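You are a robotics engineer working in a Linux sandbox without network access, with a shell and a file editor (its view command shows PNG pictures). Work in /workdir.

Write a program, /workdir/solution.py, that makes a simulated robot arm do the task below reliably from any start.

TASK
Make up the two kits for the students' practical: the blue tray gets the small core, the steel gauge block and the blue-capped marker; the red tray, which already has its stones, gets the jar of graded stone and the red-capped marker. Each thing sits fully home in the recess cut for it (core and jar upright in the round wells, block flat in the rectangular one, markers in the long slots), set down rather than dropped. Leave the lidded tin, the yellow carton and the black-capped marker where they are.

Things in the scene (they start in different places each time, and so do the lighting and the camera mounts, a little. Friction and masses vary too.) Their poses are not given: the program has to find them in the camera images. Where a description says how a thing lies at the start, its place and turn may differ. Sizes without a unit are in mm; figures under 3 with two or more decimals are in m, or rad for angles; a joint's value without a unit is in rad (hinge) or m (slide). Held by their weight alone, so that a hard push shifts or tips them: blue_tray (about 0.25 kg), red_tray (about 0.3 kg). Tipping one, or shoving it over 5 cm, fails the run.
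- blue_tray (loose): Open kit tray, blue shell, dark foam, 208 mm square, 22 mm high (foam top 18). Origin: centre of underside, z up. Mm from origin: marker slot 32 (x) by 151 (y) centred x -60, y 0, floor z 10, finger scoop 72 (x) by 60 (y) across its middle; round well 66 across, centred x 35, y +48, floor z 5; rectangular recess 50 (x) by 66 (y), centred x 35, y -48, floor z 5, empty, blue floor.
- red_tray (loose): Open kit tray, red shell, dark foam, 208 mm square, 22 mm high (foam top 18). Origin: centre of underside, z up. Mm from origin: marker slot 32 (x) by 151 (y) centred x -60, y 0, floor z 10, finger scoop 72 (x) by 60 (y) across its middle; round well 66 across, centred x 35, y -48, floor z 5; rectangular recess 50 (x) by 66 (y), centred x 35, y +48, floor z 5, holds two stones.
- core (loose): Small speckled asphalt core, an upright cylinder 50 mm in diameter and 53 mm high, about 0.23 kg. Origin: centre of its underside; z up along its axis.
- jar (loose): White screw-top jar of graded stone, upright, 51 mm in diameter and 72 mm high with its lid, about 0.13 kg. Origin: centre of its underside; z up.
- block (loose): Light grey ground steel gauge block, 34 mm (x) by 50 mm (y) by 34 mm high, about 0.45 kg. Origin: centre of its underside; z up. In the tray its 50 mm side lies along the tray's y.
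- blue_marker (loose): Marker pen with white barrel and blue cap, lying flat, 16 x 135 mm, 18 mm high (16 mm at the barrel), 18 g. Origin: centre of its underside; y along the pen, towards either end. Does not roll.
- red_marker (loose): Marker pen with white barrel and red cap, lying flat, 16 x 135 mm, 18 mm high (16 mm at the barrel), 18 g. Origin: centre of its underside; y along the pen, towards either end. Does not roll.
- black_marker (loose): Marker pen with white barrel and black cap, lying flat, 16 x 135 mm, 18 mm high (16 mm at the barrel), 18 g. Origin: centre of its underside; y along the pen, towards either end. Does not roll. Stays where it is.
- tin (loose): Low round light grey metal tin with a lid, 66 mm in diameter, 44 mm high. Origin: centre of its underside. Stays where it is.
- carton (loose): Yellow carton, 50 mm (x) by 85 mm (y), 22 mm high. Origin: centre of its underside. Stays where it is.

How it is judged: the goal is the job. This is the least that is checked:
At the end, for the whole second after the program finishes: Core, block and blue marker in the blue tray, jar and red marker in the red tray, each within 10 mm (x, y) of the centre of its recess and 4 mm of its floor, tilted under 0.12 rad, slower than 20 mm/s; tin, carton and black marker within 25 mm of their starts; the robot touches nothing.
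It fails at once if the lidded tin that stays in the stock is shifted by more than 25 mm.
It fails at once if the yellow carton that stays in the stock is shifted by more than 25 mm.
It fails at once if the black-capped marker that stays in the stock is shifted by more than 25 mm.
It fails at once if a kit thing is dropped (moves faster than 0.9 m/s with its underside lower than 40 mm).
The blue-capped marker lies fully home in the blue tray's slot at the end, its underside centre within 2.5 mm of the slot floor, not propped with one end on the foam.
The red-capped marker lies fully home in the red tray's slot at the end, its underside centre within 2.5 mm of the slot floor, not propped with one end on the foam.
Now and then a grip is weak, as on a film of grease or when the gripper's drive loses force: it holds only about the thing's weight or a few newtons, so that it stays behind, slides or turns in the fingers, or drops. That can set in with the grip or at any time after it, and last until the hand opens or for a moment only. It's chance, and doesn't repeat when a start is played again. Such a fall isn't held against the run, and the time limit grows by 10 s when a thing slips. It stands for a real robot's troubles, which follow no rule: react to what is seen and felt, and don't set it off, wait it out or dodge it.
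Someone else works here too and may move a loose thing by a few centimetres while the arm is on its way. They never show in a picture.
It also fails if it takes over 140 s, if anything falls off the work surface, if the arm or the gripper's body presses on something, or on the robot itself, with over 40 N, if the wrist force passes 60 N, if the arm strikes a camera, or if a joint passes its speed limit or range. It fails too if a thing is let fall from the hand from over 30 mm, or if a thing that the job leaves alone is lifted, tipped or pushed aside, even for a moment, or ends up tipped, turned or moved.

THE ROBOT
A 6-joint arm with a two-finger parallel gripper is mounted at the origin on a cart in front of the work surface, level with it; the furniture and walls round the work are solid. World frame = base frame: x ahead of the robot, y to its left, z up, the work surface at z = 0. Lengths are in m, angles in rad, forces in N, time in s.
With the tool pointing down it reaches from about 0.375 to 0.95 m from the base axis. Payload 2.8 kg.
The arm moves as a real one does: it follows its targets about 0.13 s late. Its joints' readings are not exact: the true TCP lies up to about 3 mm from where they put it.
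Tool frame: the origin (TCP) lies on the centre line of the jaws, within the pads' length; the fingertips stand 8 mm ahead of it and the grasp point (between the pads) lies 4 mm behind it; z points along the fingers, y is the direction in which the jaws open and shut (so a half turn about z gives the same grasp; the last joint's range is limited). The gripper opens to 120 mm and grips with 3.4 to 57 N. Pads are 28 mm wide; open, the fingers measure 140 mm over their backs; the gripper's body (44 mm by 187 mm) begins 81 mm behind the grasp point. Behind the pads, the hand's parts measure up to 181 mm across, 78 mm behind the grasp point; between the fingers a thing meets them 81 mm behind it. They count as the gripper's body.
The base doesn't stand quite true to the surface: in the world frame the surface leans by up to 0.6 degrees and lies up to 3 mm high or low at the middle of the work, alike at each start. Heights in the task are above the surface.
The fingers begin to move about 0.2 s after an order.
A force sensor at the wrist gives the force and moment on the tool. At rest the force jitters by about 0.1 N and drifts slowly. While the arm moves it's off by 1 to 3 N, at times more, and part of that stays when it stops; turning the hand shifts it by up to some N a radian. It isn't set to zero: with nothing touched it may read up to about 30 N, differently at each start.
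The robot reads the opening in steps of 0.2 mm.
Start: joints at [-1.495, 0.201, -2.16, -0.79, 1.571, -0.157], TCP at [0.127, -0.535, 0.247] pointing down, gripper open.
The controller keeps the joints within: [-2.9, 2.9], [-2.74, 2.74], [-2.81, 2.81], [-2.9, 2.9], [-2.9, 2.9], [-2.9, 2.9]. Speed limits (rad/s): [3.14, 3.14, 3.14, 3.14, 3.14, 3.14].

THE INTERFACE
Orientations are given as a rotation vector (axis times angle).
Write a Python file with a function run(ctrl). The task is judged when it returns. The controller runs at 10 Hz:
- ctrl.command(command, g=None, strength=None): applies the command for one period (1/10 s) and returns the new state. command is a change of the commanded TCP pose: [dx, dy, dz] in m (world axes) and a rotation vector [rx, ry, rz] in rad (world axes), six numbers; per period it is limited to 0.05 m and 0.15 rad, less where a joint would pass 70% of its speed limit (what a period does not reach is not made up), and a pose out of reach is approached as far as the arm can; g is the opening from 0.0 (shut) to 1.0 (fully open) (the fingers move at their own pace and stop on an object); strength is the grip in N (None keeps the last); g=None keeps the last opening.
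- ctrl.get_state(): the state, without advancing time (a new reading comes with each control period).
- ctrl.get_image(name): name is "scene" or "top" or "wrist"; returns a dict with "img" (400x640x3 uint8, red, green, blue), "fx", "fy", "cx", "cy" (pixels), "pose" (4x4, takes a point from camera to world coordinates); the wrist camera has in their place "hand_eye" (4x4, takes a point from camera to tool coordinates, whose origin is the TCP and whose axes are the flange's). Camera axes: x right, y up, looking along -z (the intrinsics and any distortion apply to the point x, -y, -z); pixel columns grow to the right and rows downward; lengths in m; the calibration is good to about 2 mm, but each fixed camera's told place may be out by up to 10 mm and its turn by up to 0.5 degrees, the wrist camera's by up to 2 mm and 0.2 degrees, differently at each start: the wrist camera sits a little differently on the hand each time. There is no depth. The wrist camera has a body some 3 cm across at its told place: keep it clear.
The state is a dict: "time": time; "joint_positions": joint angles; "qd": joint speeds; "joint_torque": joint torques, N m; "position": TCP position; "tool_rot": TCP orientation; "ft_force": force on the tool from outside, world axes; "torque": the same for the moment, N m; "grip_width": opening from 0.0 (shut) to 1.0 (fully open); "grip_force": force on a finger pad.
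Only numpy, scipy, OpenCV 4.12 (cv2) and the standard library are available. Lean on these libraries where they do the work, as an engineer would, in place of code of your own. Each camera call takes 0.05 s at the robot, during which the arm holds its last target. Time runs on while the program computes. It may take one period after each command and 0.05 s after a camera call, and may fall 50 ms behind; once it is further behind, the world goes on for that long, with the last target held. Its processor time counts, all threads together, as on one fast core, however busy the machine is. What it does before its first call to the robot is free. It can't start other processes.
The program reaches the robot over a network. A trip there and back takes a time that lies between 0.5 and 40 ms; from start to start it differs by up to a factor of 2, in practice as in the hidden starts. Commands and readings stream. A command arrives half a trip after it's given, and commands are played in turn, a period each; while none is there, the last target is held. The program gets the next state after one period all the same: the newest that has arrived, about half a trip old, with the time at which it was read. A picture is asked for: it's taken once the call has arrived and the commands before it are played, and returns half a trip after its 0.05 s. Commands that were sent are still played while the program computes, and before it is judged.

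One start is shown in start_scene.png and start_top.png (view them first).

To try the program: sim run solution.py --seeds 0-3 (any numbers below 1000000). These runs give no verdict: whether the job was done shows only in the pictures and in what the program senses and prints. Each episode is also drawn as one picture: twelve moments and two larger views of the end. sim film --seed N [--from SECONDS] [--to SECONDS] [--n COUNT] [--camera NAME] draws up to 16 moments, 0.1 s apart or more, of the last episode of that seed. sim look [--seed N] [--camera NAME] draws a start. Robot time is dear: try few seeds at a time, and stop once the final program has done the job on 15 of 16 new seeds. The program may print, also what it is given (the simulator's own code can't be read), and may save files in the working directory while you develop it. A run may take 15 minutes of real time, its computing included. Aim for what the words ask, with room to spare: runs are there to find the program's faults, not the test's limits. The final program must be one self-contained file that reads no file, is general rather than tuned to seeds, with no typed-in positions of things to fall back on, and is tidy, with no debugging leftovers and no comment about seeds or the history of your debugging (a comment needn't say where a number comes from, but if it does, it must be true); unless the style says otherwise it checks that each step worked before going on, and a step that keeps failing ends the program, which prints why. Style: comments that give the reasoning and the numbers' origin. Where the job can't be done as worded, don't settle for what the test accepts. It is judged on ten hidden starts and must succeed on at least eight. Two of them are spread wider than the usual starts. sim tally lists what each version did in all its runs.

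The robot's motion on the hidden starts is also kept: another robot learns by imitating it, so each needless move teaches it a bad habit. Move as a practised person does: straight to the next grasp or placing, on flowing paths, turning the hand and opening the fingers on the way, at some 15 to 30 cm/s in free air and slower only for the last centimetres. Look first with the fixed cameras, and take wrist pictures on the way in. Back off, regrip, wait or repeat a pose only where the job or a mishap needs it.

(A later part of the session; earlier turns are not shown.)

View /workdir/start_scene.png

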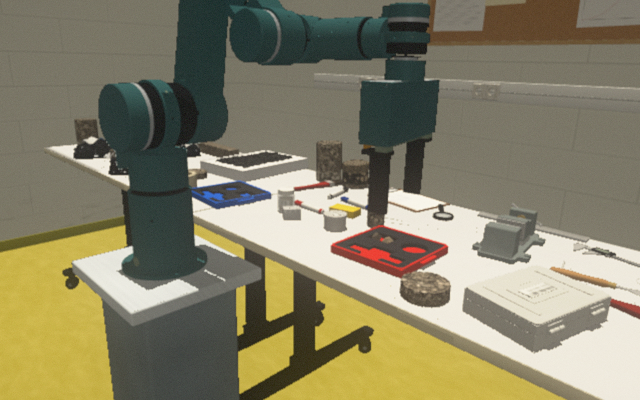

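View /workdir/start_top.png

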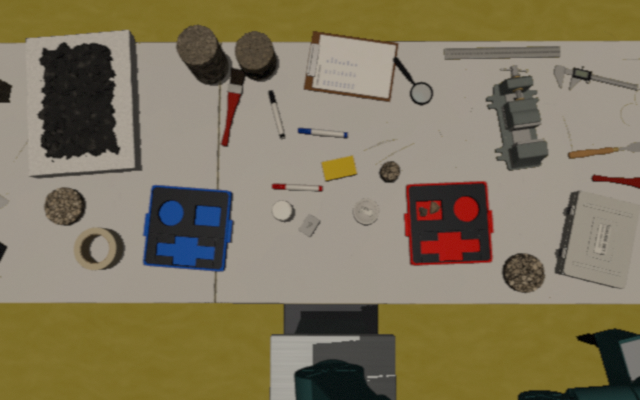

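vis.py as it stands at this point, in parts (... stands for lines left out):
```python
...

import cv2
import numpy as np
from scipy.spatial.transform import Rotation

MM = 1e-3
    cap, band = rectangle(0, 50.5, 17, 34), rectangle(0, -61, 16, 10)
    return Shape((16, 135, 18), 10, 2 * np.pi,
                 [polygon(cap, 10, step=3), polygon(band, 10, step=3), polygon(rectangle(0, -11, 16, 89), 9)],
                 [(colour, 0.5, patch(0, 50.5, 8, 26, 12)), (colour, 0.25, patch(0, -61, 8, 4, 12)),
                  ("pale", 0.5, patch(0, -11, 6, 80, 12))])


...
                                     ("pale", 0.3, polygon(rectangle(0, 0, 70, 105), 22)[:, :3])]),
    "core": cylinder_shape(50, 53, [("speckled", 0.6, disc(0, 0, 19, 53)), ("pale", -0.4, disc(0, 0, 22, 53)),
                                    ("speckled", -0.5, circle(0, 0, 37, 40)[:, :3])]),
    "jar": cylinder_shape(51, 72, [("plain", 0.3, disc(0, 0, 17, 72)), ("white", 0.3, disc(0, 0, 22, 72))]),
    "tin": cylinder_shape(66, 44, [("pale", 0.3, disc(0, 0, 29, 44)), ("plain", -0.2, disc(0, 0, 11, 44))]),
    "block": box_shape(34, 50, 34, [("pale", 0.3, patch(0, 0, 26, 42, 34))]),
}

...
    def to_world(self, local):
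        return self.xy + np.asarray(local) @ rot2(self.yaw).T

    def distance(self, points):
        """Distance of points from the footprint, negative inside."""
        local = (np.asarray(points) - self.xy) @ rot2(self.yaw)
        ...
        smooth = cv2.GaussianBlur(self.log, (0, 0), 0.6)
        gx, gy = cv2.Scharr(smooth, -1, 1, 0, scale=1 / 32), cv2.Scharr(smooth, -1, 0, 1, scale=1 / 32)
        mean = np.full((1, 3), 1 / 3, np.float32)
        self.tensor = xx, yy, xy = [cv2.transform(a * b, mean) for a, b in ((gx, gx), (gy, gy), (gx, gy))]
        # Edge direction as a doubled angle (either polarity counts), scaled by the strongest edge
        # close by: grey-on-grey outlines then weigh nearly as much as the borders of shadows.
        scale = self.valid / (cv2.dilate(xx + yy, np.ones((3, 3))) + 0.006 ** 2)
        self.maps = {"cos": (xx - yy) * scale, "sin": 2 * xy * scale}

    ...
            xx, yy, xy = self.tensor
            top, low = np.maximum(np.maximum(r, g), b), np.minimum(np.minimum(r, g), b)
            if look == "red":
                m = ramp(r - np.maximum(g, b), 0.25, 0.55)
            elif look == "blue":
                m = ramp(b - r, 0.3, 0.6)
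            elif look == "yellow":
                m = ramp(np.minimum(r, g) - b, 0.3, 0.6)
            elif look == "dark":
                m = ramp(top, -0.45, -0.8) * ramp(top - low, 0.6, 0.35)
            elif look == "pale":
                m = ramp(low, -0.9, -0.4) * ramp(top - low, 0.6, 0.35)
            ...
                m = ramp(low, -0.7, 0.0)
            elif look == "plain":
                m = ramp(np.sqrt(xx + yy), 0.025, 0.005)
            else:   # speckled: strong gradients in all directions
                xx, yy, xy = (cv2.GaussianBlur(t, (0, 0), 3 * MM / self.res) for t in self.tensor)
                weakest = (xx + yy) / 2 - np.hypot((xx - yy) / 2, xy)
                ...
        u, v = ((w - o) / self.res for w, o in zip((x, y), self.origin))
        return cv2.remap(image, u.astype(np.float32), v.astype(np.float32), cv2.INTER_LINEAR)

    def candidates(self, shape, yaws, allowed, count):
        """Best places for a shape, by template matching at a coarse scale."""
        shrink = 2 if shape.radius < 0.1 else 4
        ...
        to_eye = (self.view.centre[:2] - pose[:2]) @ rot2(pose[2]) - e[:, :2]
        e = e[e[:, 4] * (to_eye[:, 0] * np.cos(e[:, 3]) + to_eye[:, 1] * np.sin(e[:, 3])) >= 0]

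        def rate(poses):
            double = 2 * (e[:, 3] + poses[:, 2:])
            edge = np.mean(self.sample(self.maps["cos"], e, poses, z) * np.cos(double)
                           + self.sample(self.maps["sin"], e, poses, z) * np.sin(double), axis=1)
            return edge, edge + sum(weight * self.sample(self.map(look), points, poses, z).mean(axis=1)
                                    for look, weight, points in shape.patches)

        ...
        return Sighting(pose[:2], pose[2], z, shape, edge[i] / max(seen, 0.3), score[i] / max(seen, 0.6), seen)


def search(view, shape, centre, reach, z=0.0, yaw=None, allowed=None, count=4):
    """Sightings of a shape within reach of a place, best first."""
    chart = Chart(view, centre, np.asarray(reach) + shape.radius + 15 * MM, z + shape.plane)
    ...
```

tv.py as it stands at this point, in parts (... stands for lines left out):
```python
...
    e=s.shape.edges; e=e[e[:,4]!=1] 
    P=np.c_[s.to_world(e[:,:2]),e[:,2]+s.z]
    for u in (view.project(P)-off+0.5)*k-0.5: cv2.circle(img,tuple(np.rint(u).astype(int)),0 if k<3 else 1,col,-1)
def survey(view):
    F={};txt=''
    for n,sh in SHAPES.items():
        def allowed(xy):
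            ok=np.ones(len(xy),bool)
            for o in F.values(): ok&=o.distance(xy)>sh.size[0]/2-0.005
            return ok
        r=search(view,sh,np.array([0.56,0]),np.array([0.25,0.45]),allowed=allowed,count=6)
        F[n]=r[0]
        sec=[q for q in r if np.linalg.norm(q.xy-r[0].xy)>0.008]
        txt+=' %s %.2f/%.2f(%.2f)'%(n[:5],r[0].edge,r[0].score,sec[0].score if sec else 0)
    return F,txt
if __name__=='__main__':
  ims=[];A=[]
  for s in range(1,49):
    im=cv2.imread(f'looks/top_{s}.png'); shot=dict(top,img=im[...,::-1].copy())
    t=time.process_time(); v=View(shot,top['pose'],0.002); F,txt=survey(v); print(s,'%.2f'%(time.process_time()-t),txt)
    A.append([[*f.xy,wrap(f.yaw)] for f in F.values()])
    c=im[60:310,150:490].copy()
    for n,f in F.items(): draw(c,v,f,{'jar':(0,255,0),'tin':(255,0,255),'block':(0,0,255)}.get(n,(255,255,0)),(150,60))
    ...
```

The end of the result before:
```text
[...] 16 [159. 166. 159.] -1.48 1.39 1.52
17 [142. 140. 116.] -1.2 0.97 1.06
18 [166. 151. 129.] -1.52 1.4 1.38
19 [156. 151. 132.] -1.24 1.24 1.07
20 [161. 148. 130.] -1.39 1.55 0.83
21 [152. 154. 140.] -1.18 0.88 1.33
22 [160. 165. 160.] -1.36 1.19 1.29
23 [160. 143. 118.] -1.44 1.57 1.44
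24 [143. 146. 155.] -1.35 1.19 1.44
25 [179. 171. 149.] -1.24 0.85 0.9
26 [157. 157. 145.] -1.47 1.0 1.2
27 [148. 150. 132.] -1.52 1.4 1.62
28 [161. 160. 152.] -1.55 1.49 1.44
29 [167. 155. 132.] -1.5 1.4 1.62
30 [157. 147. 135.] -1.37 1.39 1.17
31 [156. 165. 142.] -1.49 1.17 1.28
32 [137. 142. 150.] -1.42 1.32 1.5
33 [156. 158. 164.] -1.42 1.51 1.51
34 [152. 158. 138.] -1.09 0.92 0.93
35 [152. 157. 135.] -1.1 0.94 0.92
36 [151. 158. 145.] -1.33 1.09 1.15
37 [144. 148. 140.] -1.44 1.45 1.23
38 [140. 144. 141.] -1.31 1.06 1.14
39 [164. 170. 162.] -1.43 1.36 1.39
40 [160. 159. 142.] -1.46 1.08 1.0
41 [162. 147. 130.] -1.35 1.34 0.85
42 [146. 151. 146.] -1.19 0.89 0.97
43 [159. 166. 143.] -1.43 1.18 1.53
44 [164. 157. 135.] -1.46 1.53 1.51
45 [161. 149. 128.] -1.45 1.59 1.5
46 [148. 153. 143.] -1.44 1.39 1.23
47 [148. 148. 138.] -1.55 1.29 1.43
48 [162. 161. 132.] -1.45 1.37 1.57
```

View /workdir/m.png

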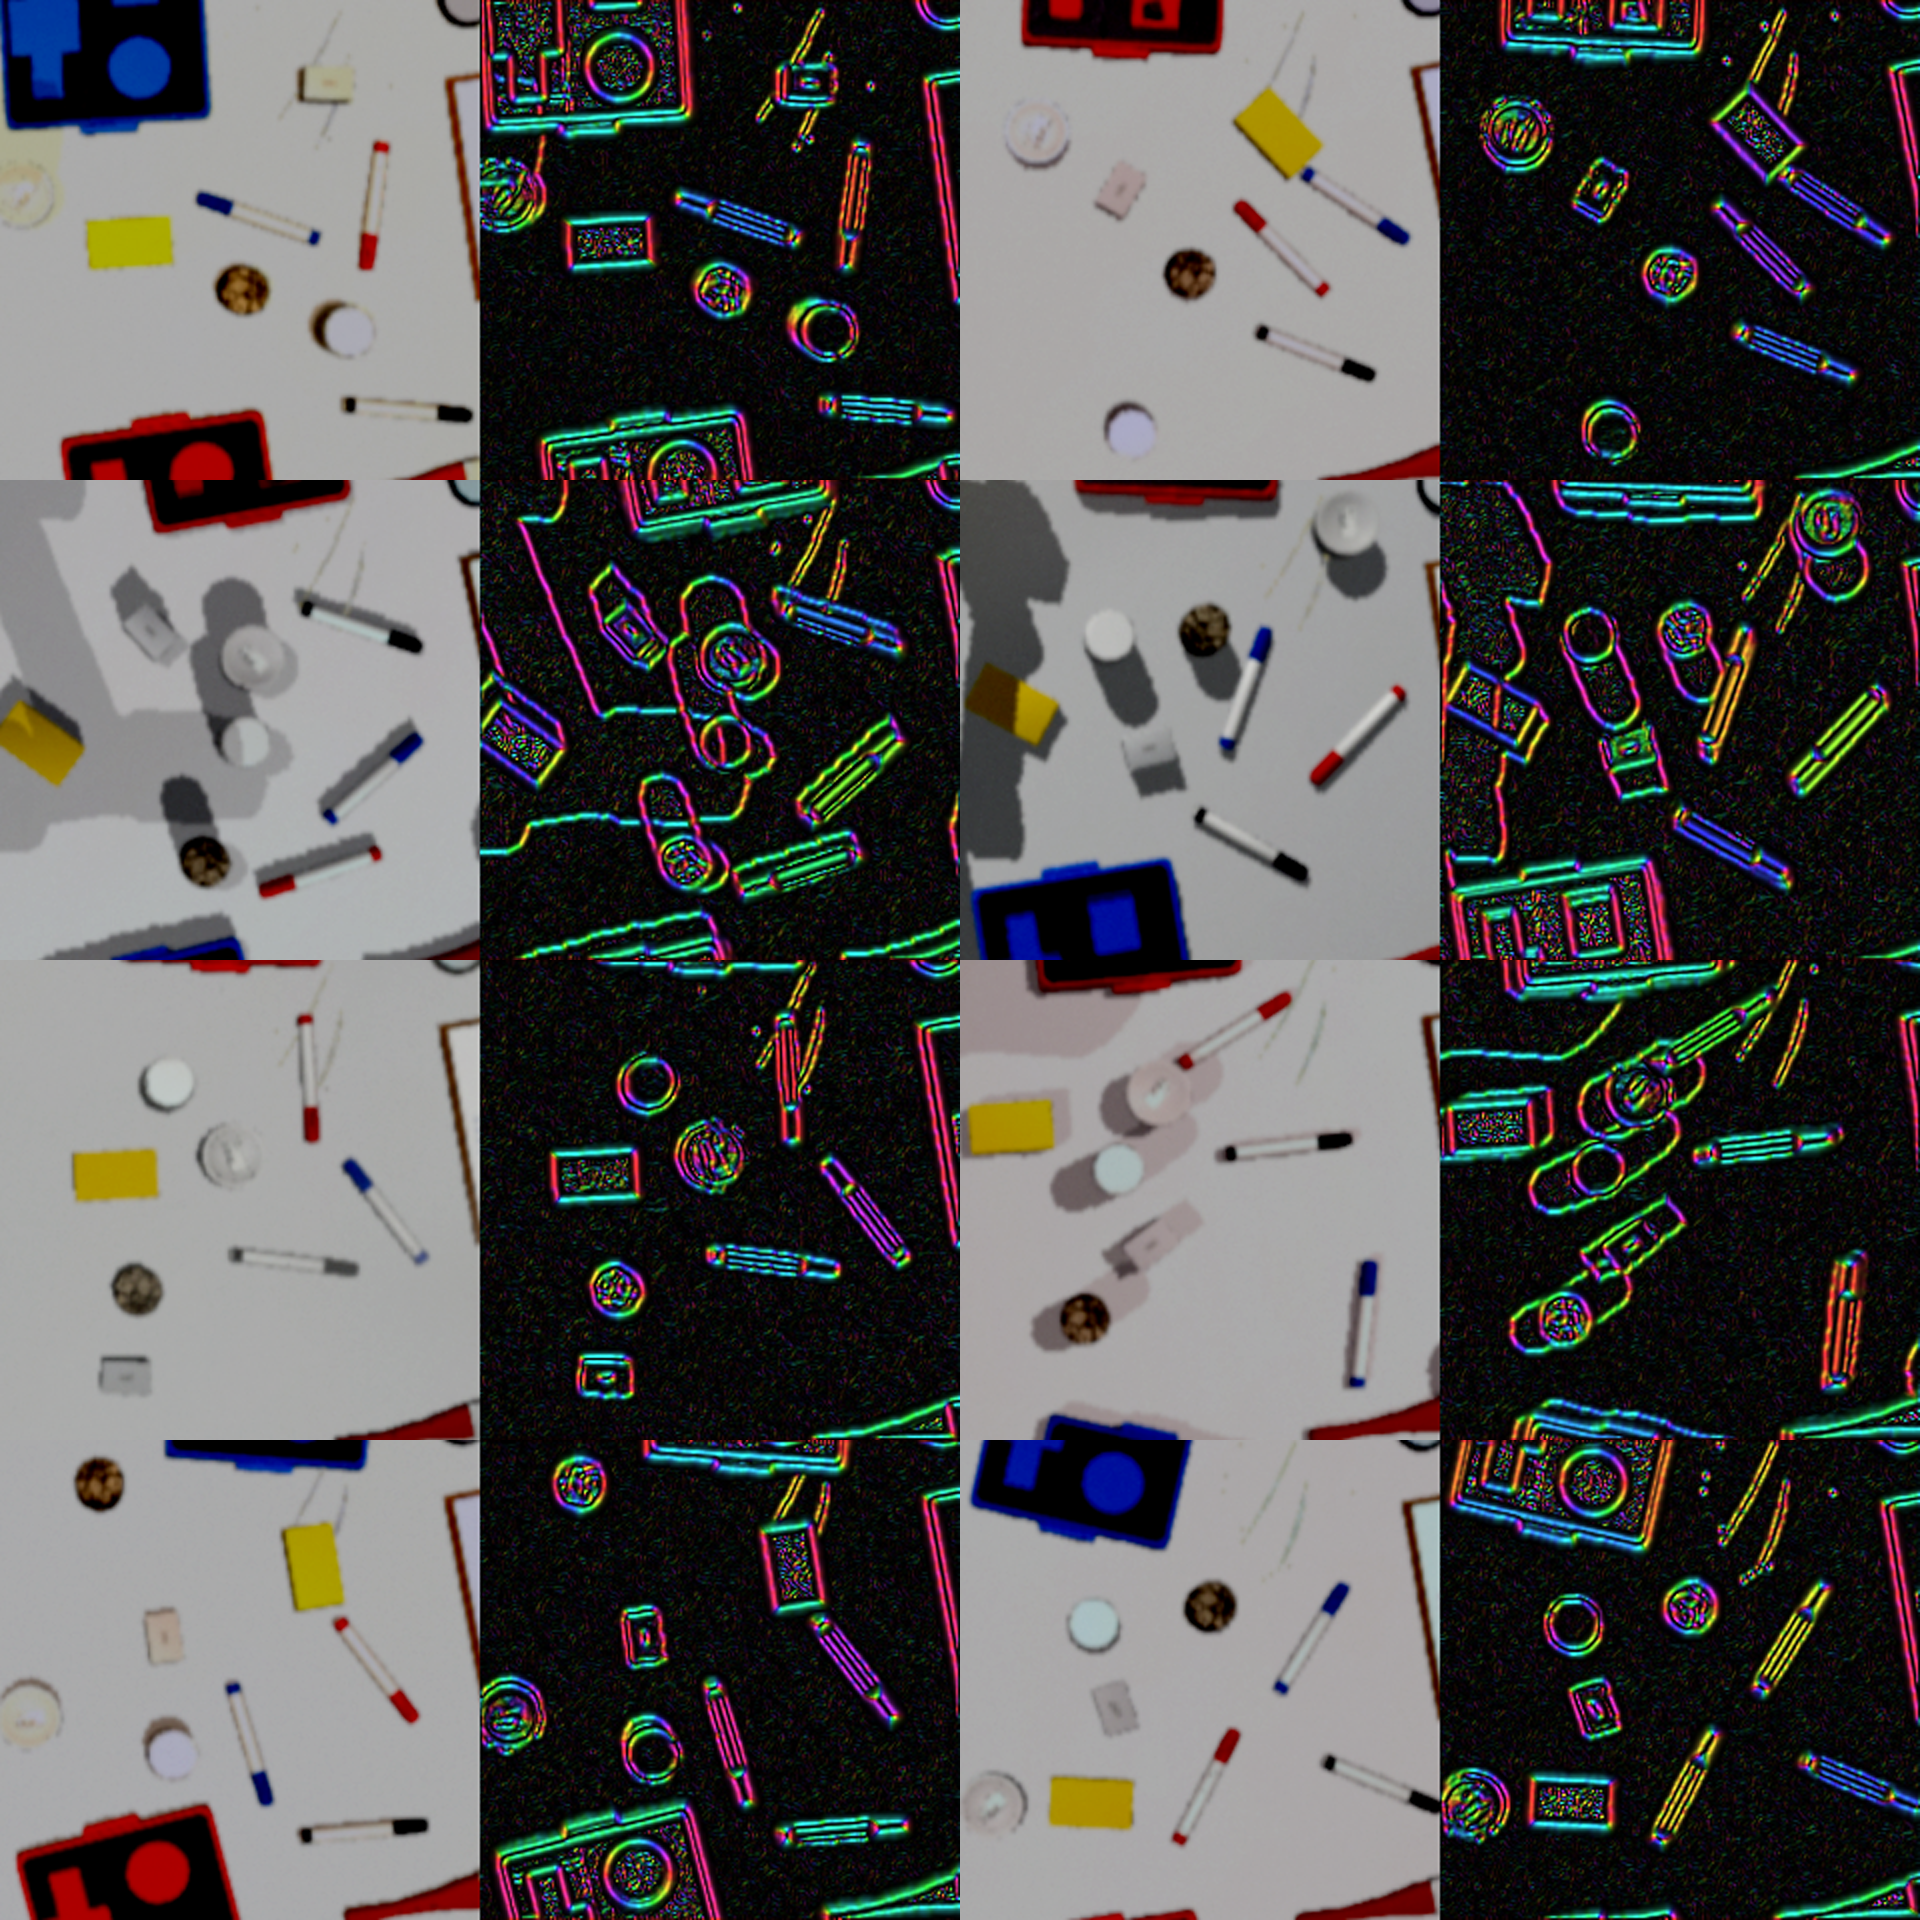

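```bash
cd /workdir; python3 - <<'E'
s=open('vis.py').read()
s=s.replace("from scipy.spatial","from scipy import fft\nfrom scipy.spatial")
a=s.index("    def candidates("); b=s.index("    def fit(")
s=s[:a]+'''    def candidates(self, shape, z, yaws, allowed, count):
        """Best places for a shape, by correlating a flat template of it at a coarse scale."""
        shrink = 2 if shape.radius < 0.1 else 4
        eye = self.view.centre
        zoom = (eye[2] - z - shape.plane) / (eye[2] - self.z)
        res = self.res * shrink * zoom
        looks = ["cos", "sin"] + sorted({p[0] for p in shape.patches})
        maps = np.array([cv2.resize(self.map(k), None, fx=1 / shrink, fy=1 / shrink, interpolation=cv2.INTER_AREA)
                         for k in looks])
        size = [fft.next_fast_len(n, real=True) for n in maps.shape[1:]]
        spectra = fft.rfft2(maps, size)
        edges = shape.edges[np.abs(shape.edges[:, 2] - shape.plane) < 15 * MM]
        scores = []
        for yaw in yaws:
            kernel = np.zeros((len(looks), *size), np.float32)
            double = 2 * (edges[:, 3] + yaw)
            for look, weight, points in [("cos", 1.5 * np.cos(double), edges), ("sin", 1.5 * np.sin(double), edges),
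                                         *shape.patches]:
                u, v = np.rint(points[:, :2] @ rot2(yaw).T / res).astype(int).T
                np.add.at(kernel[looks.index(look)], (-v, -u), weight / len(points))
            scores.append(fft.irfft2((spectra * fft.rfft2(kernel)).sum(axis=0), size))
        scores = np.array(scores)
        best = scores.max(axis=0)
        v, u = np.nonzero((best >= cv2.dilate(best, np.ones((3, 3)))) & (best > 0))
        xy = eye[:2] + zoom * (self.origin + ((np.c_[u, v] + 0.5) * shrink - 0.5) * self.res - eye[:2])
        keep = np.nonzero(allowed(xy))[0]
        keep = keep[np.argsort(-best[v[keep], u[keep]])[:count]]
        return [(*xy[i], yaws[np.argmax(scores[:, v[i], u[i]])]) for i in keep]

    def blank(self, thing):
        """Ignore a thing that has been found, so that its edges can't pass for another's."""
        eye, corners = self.view.centre, thing.outline()
        xy = eye[:2] + (corners[:, :2] - eye[:2]) * (eye[2] - self.z) / (eye[2] - corners[:, 2:])
        hull = cv2.convexHull(np.rint((xy - self.origin) / self.res).astype(np.int32))
        for image in (self.valid, *self.maps.values()):
            cv2.fillConvexPoly(image, hull, 0)

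    def search(self, shape, allowed, z=0.0, yaw=None, count=4):
        """Sightings of a shape at the allowed places, best first."""
        if not shape.period:
            yaws = [0.0]
        elif yaw is None:
            yaws = np.arange(0, shape.period, np.pi / 18)
        else:
            yaws = yaw + np.arange(-3, 4) * 0.12
        found = [self.fit(shape, pose, z) for pose in self.candidates(shape, z, yaws, allowed, count)]
        return sorted(found, key=lambda s: -s.score)

'''+s[b:s.index("def search(view")]
s=s.replace('''    def distance(self, points):''','''    def outline(self, margin=3 * MM):
        """Corners of a prism round it."""
        w, l, h = self.shape.size
        w, l = w + 2 * margin, l + 2 * margin
        xy = self.to_world(rectangle(0, 0, w, l) if self.shape.period else circle(0, 0, w / 2, 0)[::4, :2])
        return np.array([(*p, self.z + z) for p in xy for z in (0, h)])

    def distance(self, points):''')
s=s.replace('''            edge = np.mean(self.sample(self.maps["cos"], e, poses, z) * np.cos(double)
                           + self.sample(self.maps["sin"], e, poses, z) * np.sin(double), axis=1)
''','''            match = (self.sample(self.maps["cos"], e, poses, z) * np.cos(double)
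                     + self.sample(self.maps["sin"], e, poses, z) * np.sin(double))
            # The root favours an outline that shows all round over one that is strong on some sides.
            edge = np.sqrt(np.maximum(match @ sides, 0) + 0.01) @ share
''')
s=s.replace('''        def rate(poses):''','''        side = np.rint(e[:, 3] / (np.pi / 4)) % 8
        sides = (side[:, None] == np.unique(side)).astype(float)
        share = np.sqrt(sides.sum(axis=0))
        sides, share = sides / share ** 2, share / share.sum()

        def rate(poses):''')
s=s.replace('''        scale = self.valid / (cv2.dilate(xx + yy, np.ones((3, 3))) + 0.006 ** 2)''','''        xx, yy, xy = (cv2.GaussianBlur(t, (3, 3), 0.55) for t in self.tensor)
        scale = self.valid / (cv2.dilate(xx + yy, np.ones((3, 3))) + 0.006 ** 2)''').replace("self.tensor = xx, yy, xy =","self.tensor =")
s=s.replace("0.25, 0.55)","0.2, 0.45)").replace("b - r, 0.3, 0.6","b - r, 0.15, 0.4").replace("ramp(top, -0.45, -0.8)","ramp(top, -0.25, -0.7)")
s=s.replace('''[(colour, 0.5, patch(0, 50.5, 8, 26, 12)), (colour, 0.25, patch(0, -61, 8, 4, 12)),
                  ("pale", 0.5, patch(0, -11, 6, 80, 12))])''','''[(colour, 0.4, patch(0, 50.5, 8, 26, 12)), (colour, 0.3, patch(0, -61, 8, 4, 12)),
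                  (colour, -0.3, polygon(rectangle(0, 0, 32, 149), 10, step=12)[:, :3]),
                  ("pale", 0.4, patch(0, -11, 6, 80, 12))])''')
s=s.replace('''("white", 0.3, disc(0, 0, 22, 72))]''','''("white", 0.4, disc(0, 0, 22, 72)),
                                   ("white", -0.2, circle(0, 0, 29, 72)[:, :3])]''')
s=s.replace('''[("pale", 0.3, patch(0, 0, 26, 42, 34))]''','''[("white", 0.2, patch(0, 0, 26, 42, 34)), ("spot", 0.2, patch(0, 0, 3, 6, 34, 3))]''')
s=s.replace('''            else:   # speckled''','''            elif look == "spot":
                m = ramp(cv2.medianBlur(cv2.GaussianBlur(g, (0, 0), 4 * MM / self.res), 3)
                         - cv2.GaussianBlur(g, (0, 0), 1.5 * MM / self.res), 0.005, 0.03)
            else:   # speckled''').replace("cv2.medianBlur(cv2.GaussianBlur(g, (0, 0), 4 * MM / self.res), 3)","cv2.GaussianBlur(g, (0, 0), 4 * MM / self.res)")
open('vis.py','w').write(s)
s=open('tv.py').read()
a=s.index("def survey");b=s.index("if __name")
s=s[:a]+'''def survey(view):
    F={};txt=''
    chart=Chart(view,np.array([0.52,0.03]),np.array([0.32,0.6]),0.02)
    for n,sh in SHAPES.items():
        if n=='blue_marker':
            mid=(F['blue_tray'].xy+F['red_tray'].xy)/2
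            chart=Chart(view,np.array([0.54,mid[1]]),np.array([0.32,0.38]),0.03)
            for t in F.values(): chart.blank(t)
        def allowed(xy):
            ok=(np.linalg.norm(xy,axis=1)<0.85)&(xy[:,0]<0.8)
            for o in F.values(): ok&=o.distance(xy)>sh.size[0]/2-0.005
            return ok
        r=chart.search(sh,allowed,count=3 if 'tray' in n else 6)
        F[n]=r[0]; chart.blank(r[0])
        sec=[q for q in r if np.linalg.norm(q.xy-r[0].xy)>0.012]
        txt+=' %s %.2f/%.2f(%.2f)'%(n[:5],r[0].edge,r[0].score,sec[0].score if sec else 0)
    return F,txt
'''+s[b:]
open('tv.py','w').write(s)
E
python3 tv.py | cut -c1-8,48-
```

View /workdir/m0.png

View /workdir/m1.png

```text
1 0.33  .72) blue_ 0.61/1.99(1.75) red_m 0.61/1.96(1.95) black 0.59/1.98(1.38) carto 0.86/1.66(0.78) core 0.82/1.68(0.79) jar 0.69/1.32(1.29) tin 0.75/1.15(0.81) block 0.76/1.05(0.69)
2 0.31  .67) blue_ 0.53/1.79(1.19) red_m 0.52/1.82(1.34) black 0.64/1.97(1.64) carto 0.80/1.60(0.76) core 0.81/1.70(1.16) jar 0.77/1.39(1.23) tin 0.77/1.21(1.03) block 0.73/1.05(0.77)
3 0.34  .73) blue_ 0.59/1.88(1.78) red_m 0.53/1.86(1.45) black 0.55/1.90(1.56) carto 0.76/1.56(0.75) core 0.84/1.67(1.05) jar 0.73/1.28(1.24) tin 0.64/1.10(0.73) block 0.81/1.07(0.77)
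4 0.33  .71) blue_ 0.57/1.89(1.65) red_m 0.65/2.03(1.98) black 0.60/1.93(1.43) carto 0.81/1.61(0.74) core 0.87/1.89(1.18) jar 0.72/1.34(1.27) tin 0.60/1.01(0.77) block 0.73/1.00(0.78)
5 0.44  .67) blue_ 0.57/1.71(1.27) red_m 0.60/1.89(1.85) black 0.49/1.72(1.38) carto 0.78/1.57(0.76) core 0.84/1.85(1.22) jar 0.80/1.34(1.20) tin 0.72/1.10(0.79) block 0.74/0.98(0.77)
6 0.33  .69) blue_ 0.59/1.73(1.34) red_m 0.77/2.03(1.88) black 0.63/2.01(1.74) carto 0.85/1.65(0.80) core 0.85/1.24(0.82) jar 0.75/1.26(1.24) tin 0.45/0.96(0.91) block 0.47/0.71(0.69)
7 0.32  .75) blue_ 0.66/2.03(1.29) red_m 0.62/2.00(1.98) black 0.61/2.00(1.88) carto 0.85/1.65(0.77) core 0.85/1.82(0.73) jar 0.71/1.32(1.18) tin 0.60/0.99(0.80) block 0.71/1.02(0.84)
8 0.32  .72) blue_ 0.51/1.95(1.81) red_m 0.60/1.95(1.94) black 0.53/1.77(1.40) carto 0.81/1.61(0.85) core 0.90/1.87(1.17) jar 0.76/1.34(1.21) tin 0.63/1.04(0.79) block 0.64/0.93(0.76)
9 0.31  .69) blue_ 0.51/1.80(1.78) red_m 0.61/1.90(1.50) black 0.49/1.74(1.47) carto 0.79/1.59(0.73) core 0.84/1.80(1.26) jar 0.64/1.25(1.23) tin 0.73/1.04(0.77) block 0.73/1.03(0.77)
10 0.32 0.65) blue_ 0.59/1.85(1.58) red_m 0.55/1.77(1.46) black 0.55/1.79(1.36) carto 0.85/1.65(0.79) core 0.90/1.27(0.91) jar 0.70/1.26(1.25) tin 0.67/1.09(0.77) block 0.69/0.98(0.76)
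11 0.32 0.73) blue_ 0.52/1.87(1.25) red_m 0.49/1.85(1.81) black 0.54/1.91(1.47) carto 0.90/1.76(0.75) core 0.85/1.73(1.21) jar 0.70/1.32(1.30) tin 0.84/1.29(0.93) block 0.77/1.03(0.76)
12 0.32 0.71) blue_ 0.54/1.72(1.21) red_m 0.57/1.85(1.79) black 0.51/1.78(1.56) carto 0.82/1.67(0.81) core 0.88/1.81(1.13) jar 0.68/1.26(1.24) tin 0.70/1.07(0.70) block 0.64/0.92(0.77)
13 0.31 0.69) blue_ 0.63/1.98(1.24) red_m 0.62/1.97(1.41) black 0.60/1.94(1.36) carto 0.90/1.70(1.12) core 0.90/1.29(0.58) jar 0.69/1.32(1.30) tin 0.65/1.06(0.82) block 0.75/1.08(0.78)
14 0.32 0.72) blue_ 0.54/1.88(1.24) red_m 0.66/2.11(1.97) black 0.65/2.01(1.36) carto 0.90/1.70(1.11) core 0.78/1.60(1.05) jar 0.73/1.40(1.27) tin 0.67/1.08(0.80) block 0.74/1.02(0.77)
15 0.32 0.60) blue_ 0.66/1.88(1.29) red_m 0.70/2.08(1.70) black 0.61/1.87(1.44) carto 0.91/1.71(0.81) core 0.80/1.27(0.83) jar 0.72/1.34(1.29) tin 0.73/1.09(0.75) block 0.72/0.99(0.75)
16 0.32 0.79) blue_ 0.58/1.78(1.24) red_m 0.58/1.92(1.45) black 0.51/1.79(1.44) carto 0.84/1.64(0.78) core 0.80/1.78(1.22) jar 0.64/1.25(1.18) tin 0.72/1.12(0.74) block 0.75/1.05(0.77)
17 0.32 0.79) blue_ 0.61/1.95(1.19) red_m 0.69/2.08(1.85) black 0.63/1.99(1.45) carto 0.91/1.71(0.79) core 0.73/1.22(0.59) jar 0.68/1.34(1.29) tin 0.70/1.13(0.78) block 0.73/1.01(0.72)
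18 0.34 0.62) blue_ 0.57/1.79(1.25) red_m 0.56/1.82(1.45) black 0.53/1.78(1.51) carto 0.79/1.59(0.80) core 0.87/1.75(1.16) jar 0.67/1.31(1.22) tin 0.69/1.12(0.75) block 0.68/0.97(0.78)
19 0.31 0.68) blue_ 0.56/1.78(1.71) red_m 0.65/1.95(1.81) black 0.51/1.72(1.63) carto 0.83/1.63(0.78) core 0.91/1.38(0.89) jar 0.69/1.25(1.21) tin 0.66/1.06(0.85) block 0.75/1.06(0.77)
20 0.31 0.66) blue_ 0.65/2.03(1.31) red_m 0.60/1.98(1.76) black 0.58/1.93(1.33) carto 0.79/1.49(0.73) core 0.79/1.52(1.12) jar 0.70/1.35(1.31) tin 0.66/1.08(0.76) block 0.60/0.90(0.77)
21 0.32 0.73) blue_ 0.58/1.72(1.19) red_m 0.71/2.01(1.84) black 0.63/1.88(1.42) carto 0.82/1.62(0.79) core 0.83/1.41(0.83) jar 0.75/1.36(1.23) tin 0.67/1.03(0.86) block 0.60/0.87(0.77)
22 0.31 0.72) blue_ 0.60/1.80(1.23) red_m 0.50/1.81(1.55) black 0.52/1.77(1.40) carto 0.79/1.59(0.76) core 0.83/1.84(1.14) jar 0.68/1.31(1.17) tin 0.67/1.03(0.80) block 0.73/1.01(0.76)
23 0.33 0.67) blue_ 0.51/1.75(1.26) red_m 0.46/1.73(1.28) black 0.54/1.86(1.42) carto 0.73/1.48(0.73) core 0.84/1.64(0.90) jar 0.75/1.21(1.10) tin 0.58/1.01(0.97) block 0.64/0.94(0.71)
24 0.33 0.71) blue_ 0.64/1.96(1.22) red_m 0.68/2.05(2.03) black 0.58/1.93(1.54) carto 0.90/1.70(0.79) core 0.87/1.44(1.14) jar 0.66/1.28(1.19) tin 0.63/0.95(0.75) block 0.70/0.81(0.59)
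25 0.33 0.66) blue_ 0.60/1.77(1.28) red_m 0.57/1.81(1.56) black 0.52/1.86(1.44) carto 0.85/1.65(1.18) core 0.80/1.04(0.74) jar 0.65/1.24(1.22) tin 0.69/1.08(0.82) block 0.67/0.97(0.78)
26 0.32 0.72) blue_ 0.51/1.87(1.75) red_m 0.54/1.81(1.42) black 0.55/1.80(1.37) carto 0.88/1.67(0.73) core 0.87/1.43(0.91) jar 0.77/1.49(1.25) tin 0.71/1.12(0.81) block 0.77/1.06(0.76)
27 0.33 0.68) blue_ 0.56/1.73(1.25) red_m 0.58/1.85(1.27) black 0.57/1.82(1.46) carto 0.76/1.56(1.03) core 0.85/1.76(0.87) jar 0.62/1.24(1.19) tin 0.70/1.09(0.77) block 0.71/1.00(0.77)
28 0.38 0.75) blue_ 0.68/2.02(1.30) red_m 0.68/2.05(1.46) black 0.58/1.96(1.42) carto 0.89/1.69(0.77) core 0.85/1.80(1.25) jar 0.69/1.31(1.22) tin 0.63/1.02(0.81) block 0.65/0.92(0.76)
29 0.33 0.66) blue_ 0.59/1.89(1.22) red_m 0.59/1.91(1.64) black 0.53/1.80(1.48) carto 0.78/1.58(1.03) core 0.87/1.78(1.11) jar 0.79/1.26(1.25) tin 0.74/1.17(0.71) block 0.72/1.01(0.77)
30 0.34 0.65) blue_ 0.61/1.87(1.22) red_m 0.65/1.89(1.79) black 0.62/1.90(1.37) carto 0.85/1.65(1.09) core 0.83/1.65(0.76) jar 0.74/1.28(1.27) tin 0.62/1.07(0.94) block 0.68/0.95(0.79)
31 0.32 0.81) blue_ 0.61/1.85(1.60) red_m 0.73/2.11(1.97) black 0.62/1.94(1.60) carto 0.87/1.66(0.80) core 0.81/1.72(1.33) jar 0.68/1.31(1.14) tin 0.70/1.06(0.77) block 0.71/0.99(0.63)
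32 0.32 0.71) blue_ 0.59/1.89(1.24) red_m 0.62/2.09(1.91) black 0.60/1.88(1.39) carto 0.83/1.63(0.77) core 0.84/1.78(1.14) jar 0.68/1.26(1.19) tin 0.52/0.84(0.72) block 0.61/0.86(0.69)
33 0.33 0.67) blue_ 0.70/1.98(1.82) red_m 0.55/1.88(1.51) black 0.59/1.85(1.51) carto 0.83/1.59(0.77) core 0.80/1.73(1.32) jar 0.75/1.33(1.26) tin 0.67/1.02(0.97) block 0.68/0.98(0.73)
34 0.34 0.72) blue_ 0.47/1.84(1.83) red_m 0.64/1.99(1.97) black 0.60/1.88(1.40) carto 0.90/1.70(0.80) core 0.90/1.10(0.56) jar 0.67/1.28(1.23) tin 0.73/1.10(0.78) block 0.55/0.83(0.77)
35 0.34 0.67) blue_ 0.65/1.86(1.09) red_m 0.61/1.91(1.69) black 0.60/1.84(1.40) carto 0.91/1.69(0.78) core 0.84/1.12(0.90) jar 0.70/1.32(1.24) tin 0.80/1.18(0.78) block 0.75/1.00(0.77)
36 0.34 0.74) blue_ 0.59/1.75(1.25) red_m 0.64/2.01(1.65) black 0.51/1.73(1.48) carto 0.89/1.69(0.89) core 0.84/1.41(1.03) jar 0.73/1.32(1.23) tin 0.71/1.05(0.81) block 0.71/0.99(0.79)
37 0.33 0.68) blue_ 0.60/1.88(1.24) red_m 0.58/1.92(1.55) black 0.59/1.92(1.75) carto 0.82/1.61(0.77) core 0.84/1.84(1.20) jar 0.73/1.29(1.26) tin 0.76/1.02(0.76) block 0.74/1.04(0.75)
38 0.32 0.73) blue_ 0.63/1.88(1.28) red_m 0.65/2.03(1.75) black 0.59/1.93(1.41) carto 0.94/1.76(0.87) core 0.84/1.42(0.99) jar 0.74/1.40(1.28) tin 0.70/1.07(0.75) block 0.74/1.03(0.77)
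39 0.32 0.69) blue_ 0.63/1.89(1.25) red_m 0.60/1.95(1.43) black 0.55/1.86(1.42) carto 0.82/1.60(0.89) core 0.82/1.77(0.99) jar 0.69/1.31(1.30) tin 0.70/1.05(0.76) block 0.67/0.96(0.78)
40 0.35 0.69) blue_ 0.64/1.95(1.25) red_m 0.59/1.91(1.49) black 0.65/2.00(1.45) carto 0.91/1.71(0.85) core 0.82/1.35(1.12) jar 0.69/1.34(1.21) tin 0.73/1.10(0.83) block 0.72/0.98(0.74)
41 0.35 0.64) blue_ 0.64/1.51(1.16) red_m 0.63/1.96(1.87) black 0.33/1.32(1.29) carto 0.85/1.65(0.76) core 0.91/1.00(0.85) jar 0.72/1.28(1.26) tin 0.68/1.12(0.75) block 0.72/1.01(0.79)
42 0.32 0.72) blue_ 0.62/1.79(1.22) red_m 0.71/1.99(1.94) black 0.56/1.71(1.40) carto 0.90/1.70(1.00) core 0.87/1.29(0.88) jar 0.70/1.31(1.21) tin 0.69/1.00(0.83) block 0.69/0.96(0.76)
43 0.32 0.71) blue_ 0.60/1.88(1.19) red_m 0.58/1.96(1.40) black 0.54/1.95(1.93) carto 0.78/1.58(0.80) core 0.88/1.84(1.09) jar 0.71/1.34(1.22) tin 0.70/1.05(0.77) block 0.73/1.00(0.76)
44 0.33 0.75) blue_ 0.60/1.91(1.25) red_m 0.57/1.94(1.88) black 0.60/1.94(1.43) carto 0.82/1.62(0.76) core 0.86/1.73(1.23) jar 0.68/1.29(1.29) tin 0.60/1.07(0.97) block 0.65/0.95(0.76)
45 0.31 0.70) blue_ 0.55/1.84(1.28) red_m 0.47/1.78(1.74) black 0.46/1.78(1.48) carto 0.81/1.59(0.75) core 0.81/1.70(1.27) jar 0.73/1.29(1.28) tin 0.81/1.23(0.89) block 0.70/0.97(0.75)
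46 0.31 0.74) blue_ 0.60/1.92(1.89) red_m 0.58/1.95(1.93) black 0.55/1.90(1.39) carto 0.81/1.58(0.76) core 0.82/1.81(0.72) jar 0.69/1.33(1.21) tin 0.71/1.03(0.74) block 0.69/0.96(0.72)
47 0.32 0.75) blue_ 0.60/1.96(1.65) red_m 0.62/2.00(1.97) black 0.60/1.94(1.52) carto 0.86/1.66(0.78) core 0.78/1.69(1.09) jar 0.77/1.33(1.27) tin 0.65/1.05(0.79) block 0.72/1.01(0.75)
48 0.37 0.72) blue_ 0.57/1.93(1.75) red_m 0.52/1.81(1.46) black 0.47/1.74(1.44) carto 0.75/1.54(0.77) core 0.83/1.76(1.21) jar 0.73/1.27(1.24) tin 0.61/0.99(0.80) block 0.69/0.98(0.77)
[[ 0.36 
 [ 0.37 
 [ 0.45 
 [ 0.51 
 [ 0.51 
 [ 0.27 
 [ 0.36 
 [ 0.36 
 [ 0.29 
 [ 0.38 
 [0.56 0
 [0.7  0
 [0.74 0
 [0.76 0
 [0.66 0
 [0.6  0
 [0.76 0
 [0.68 0
 [0.62 0
```

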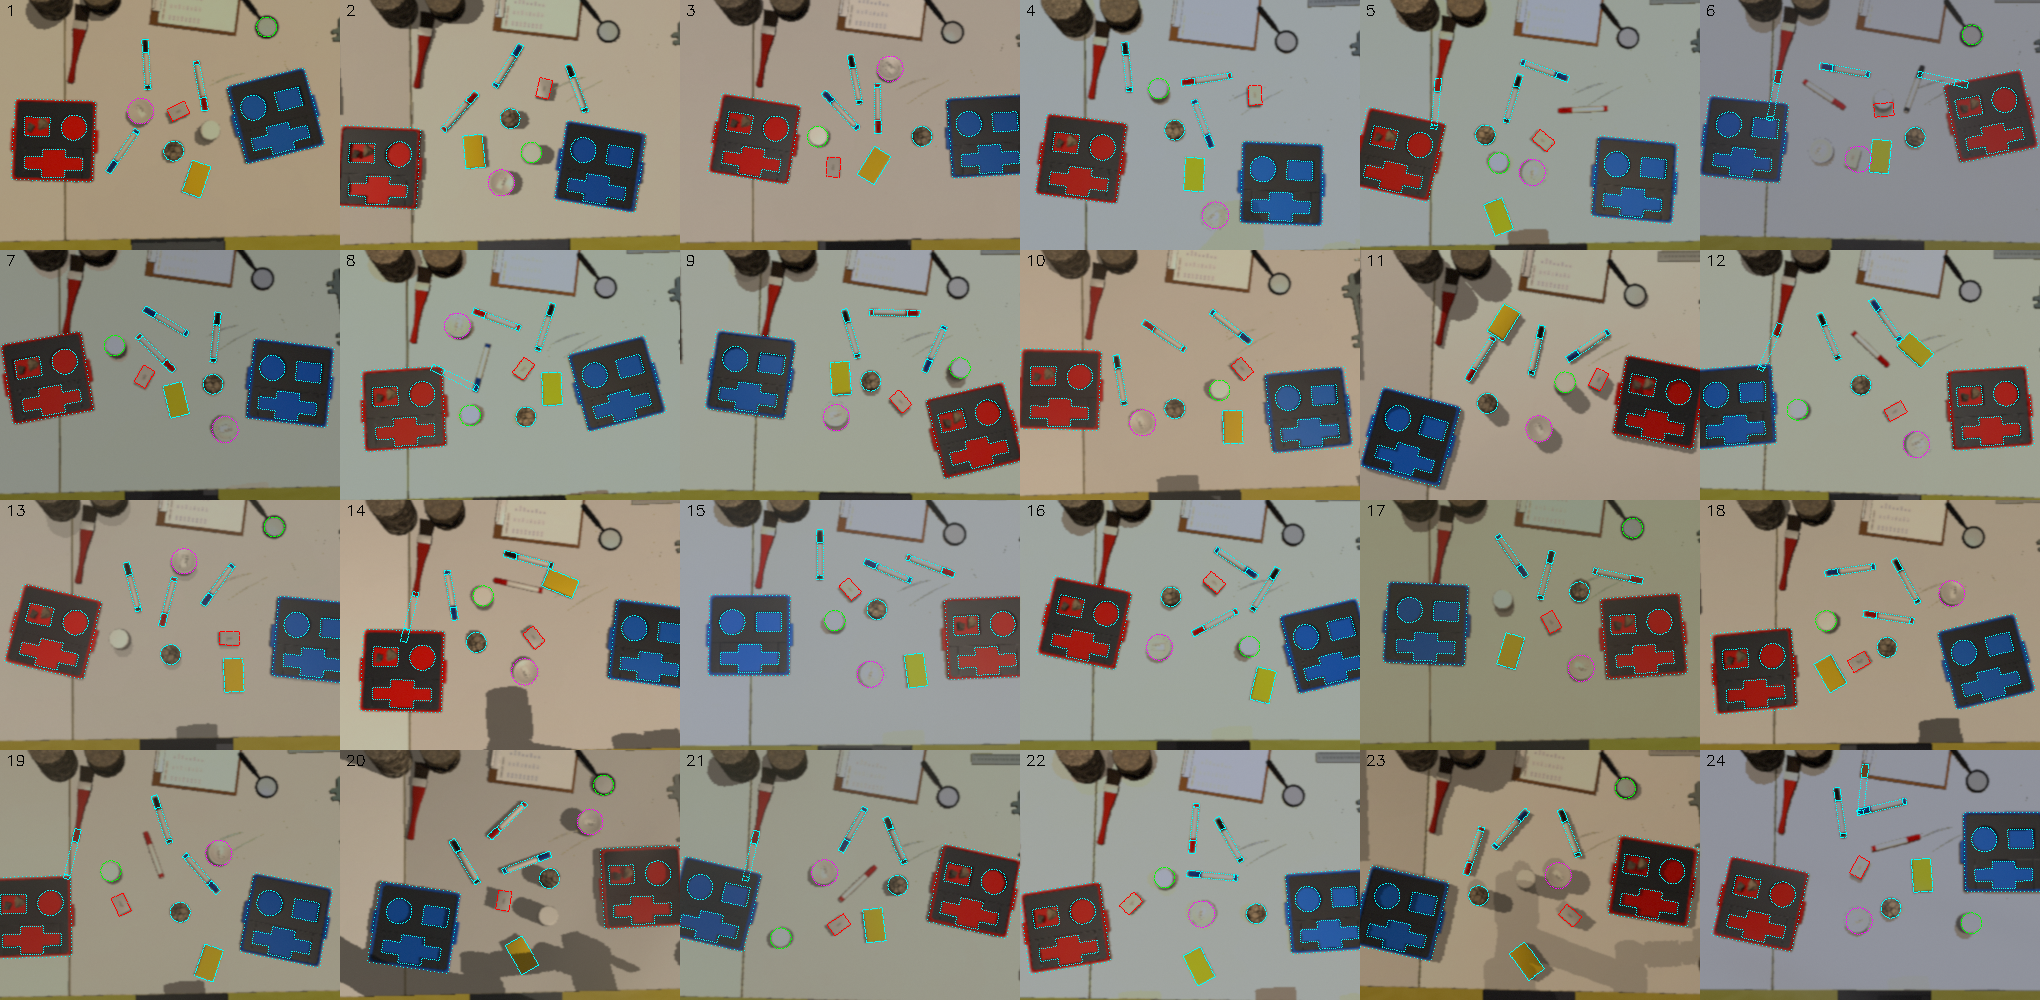

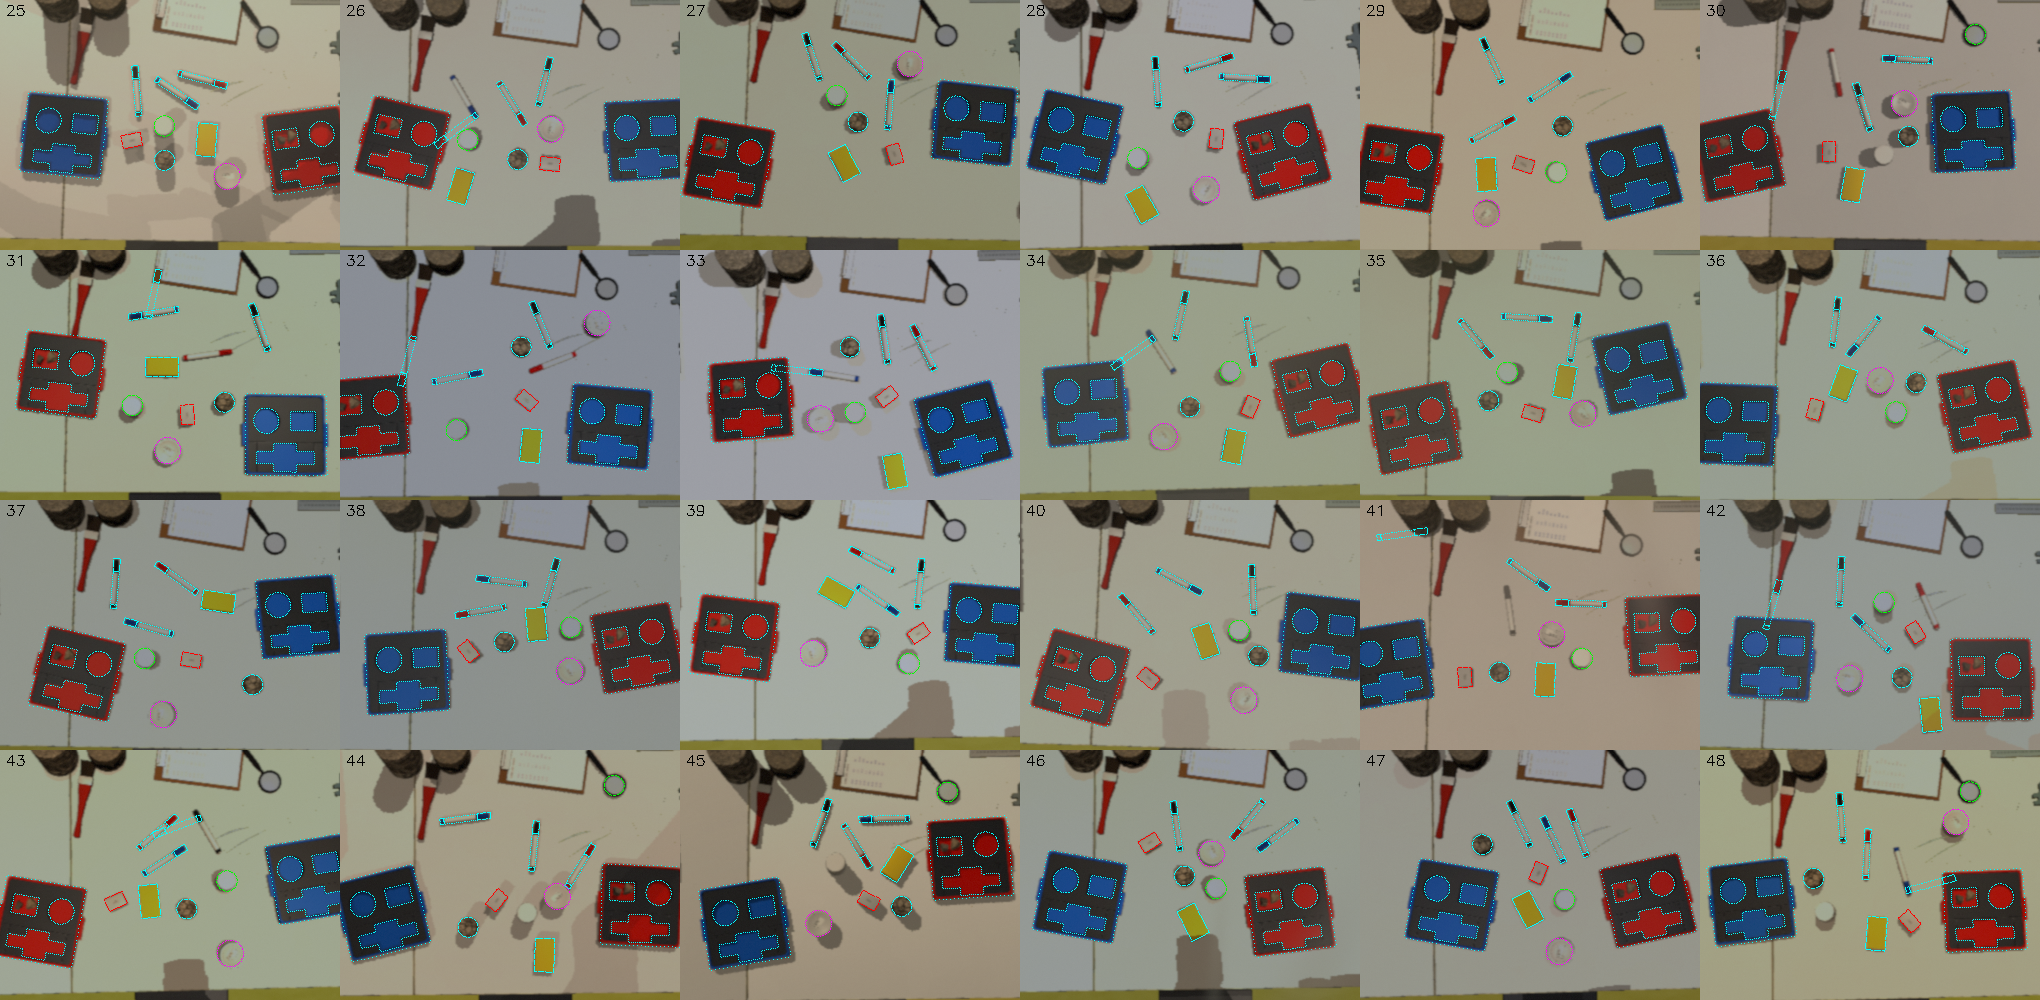

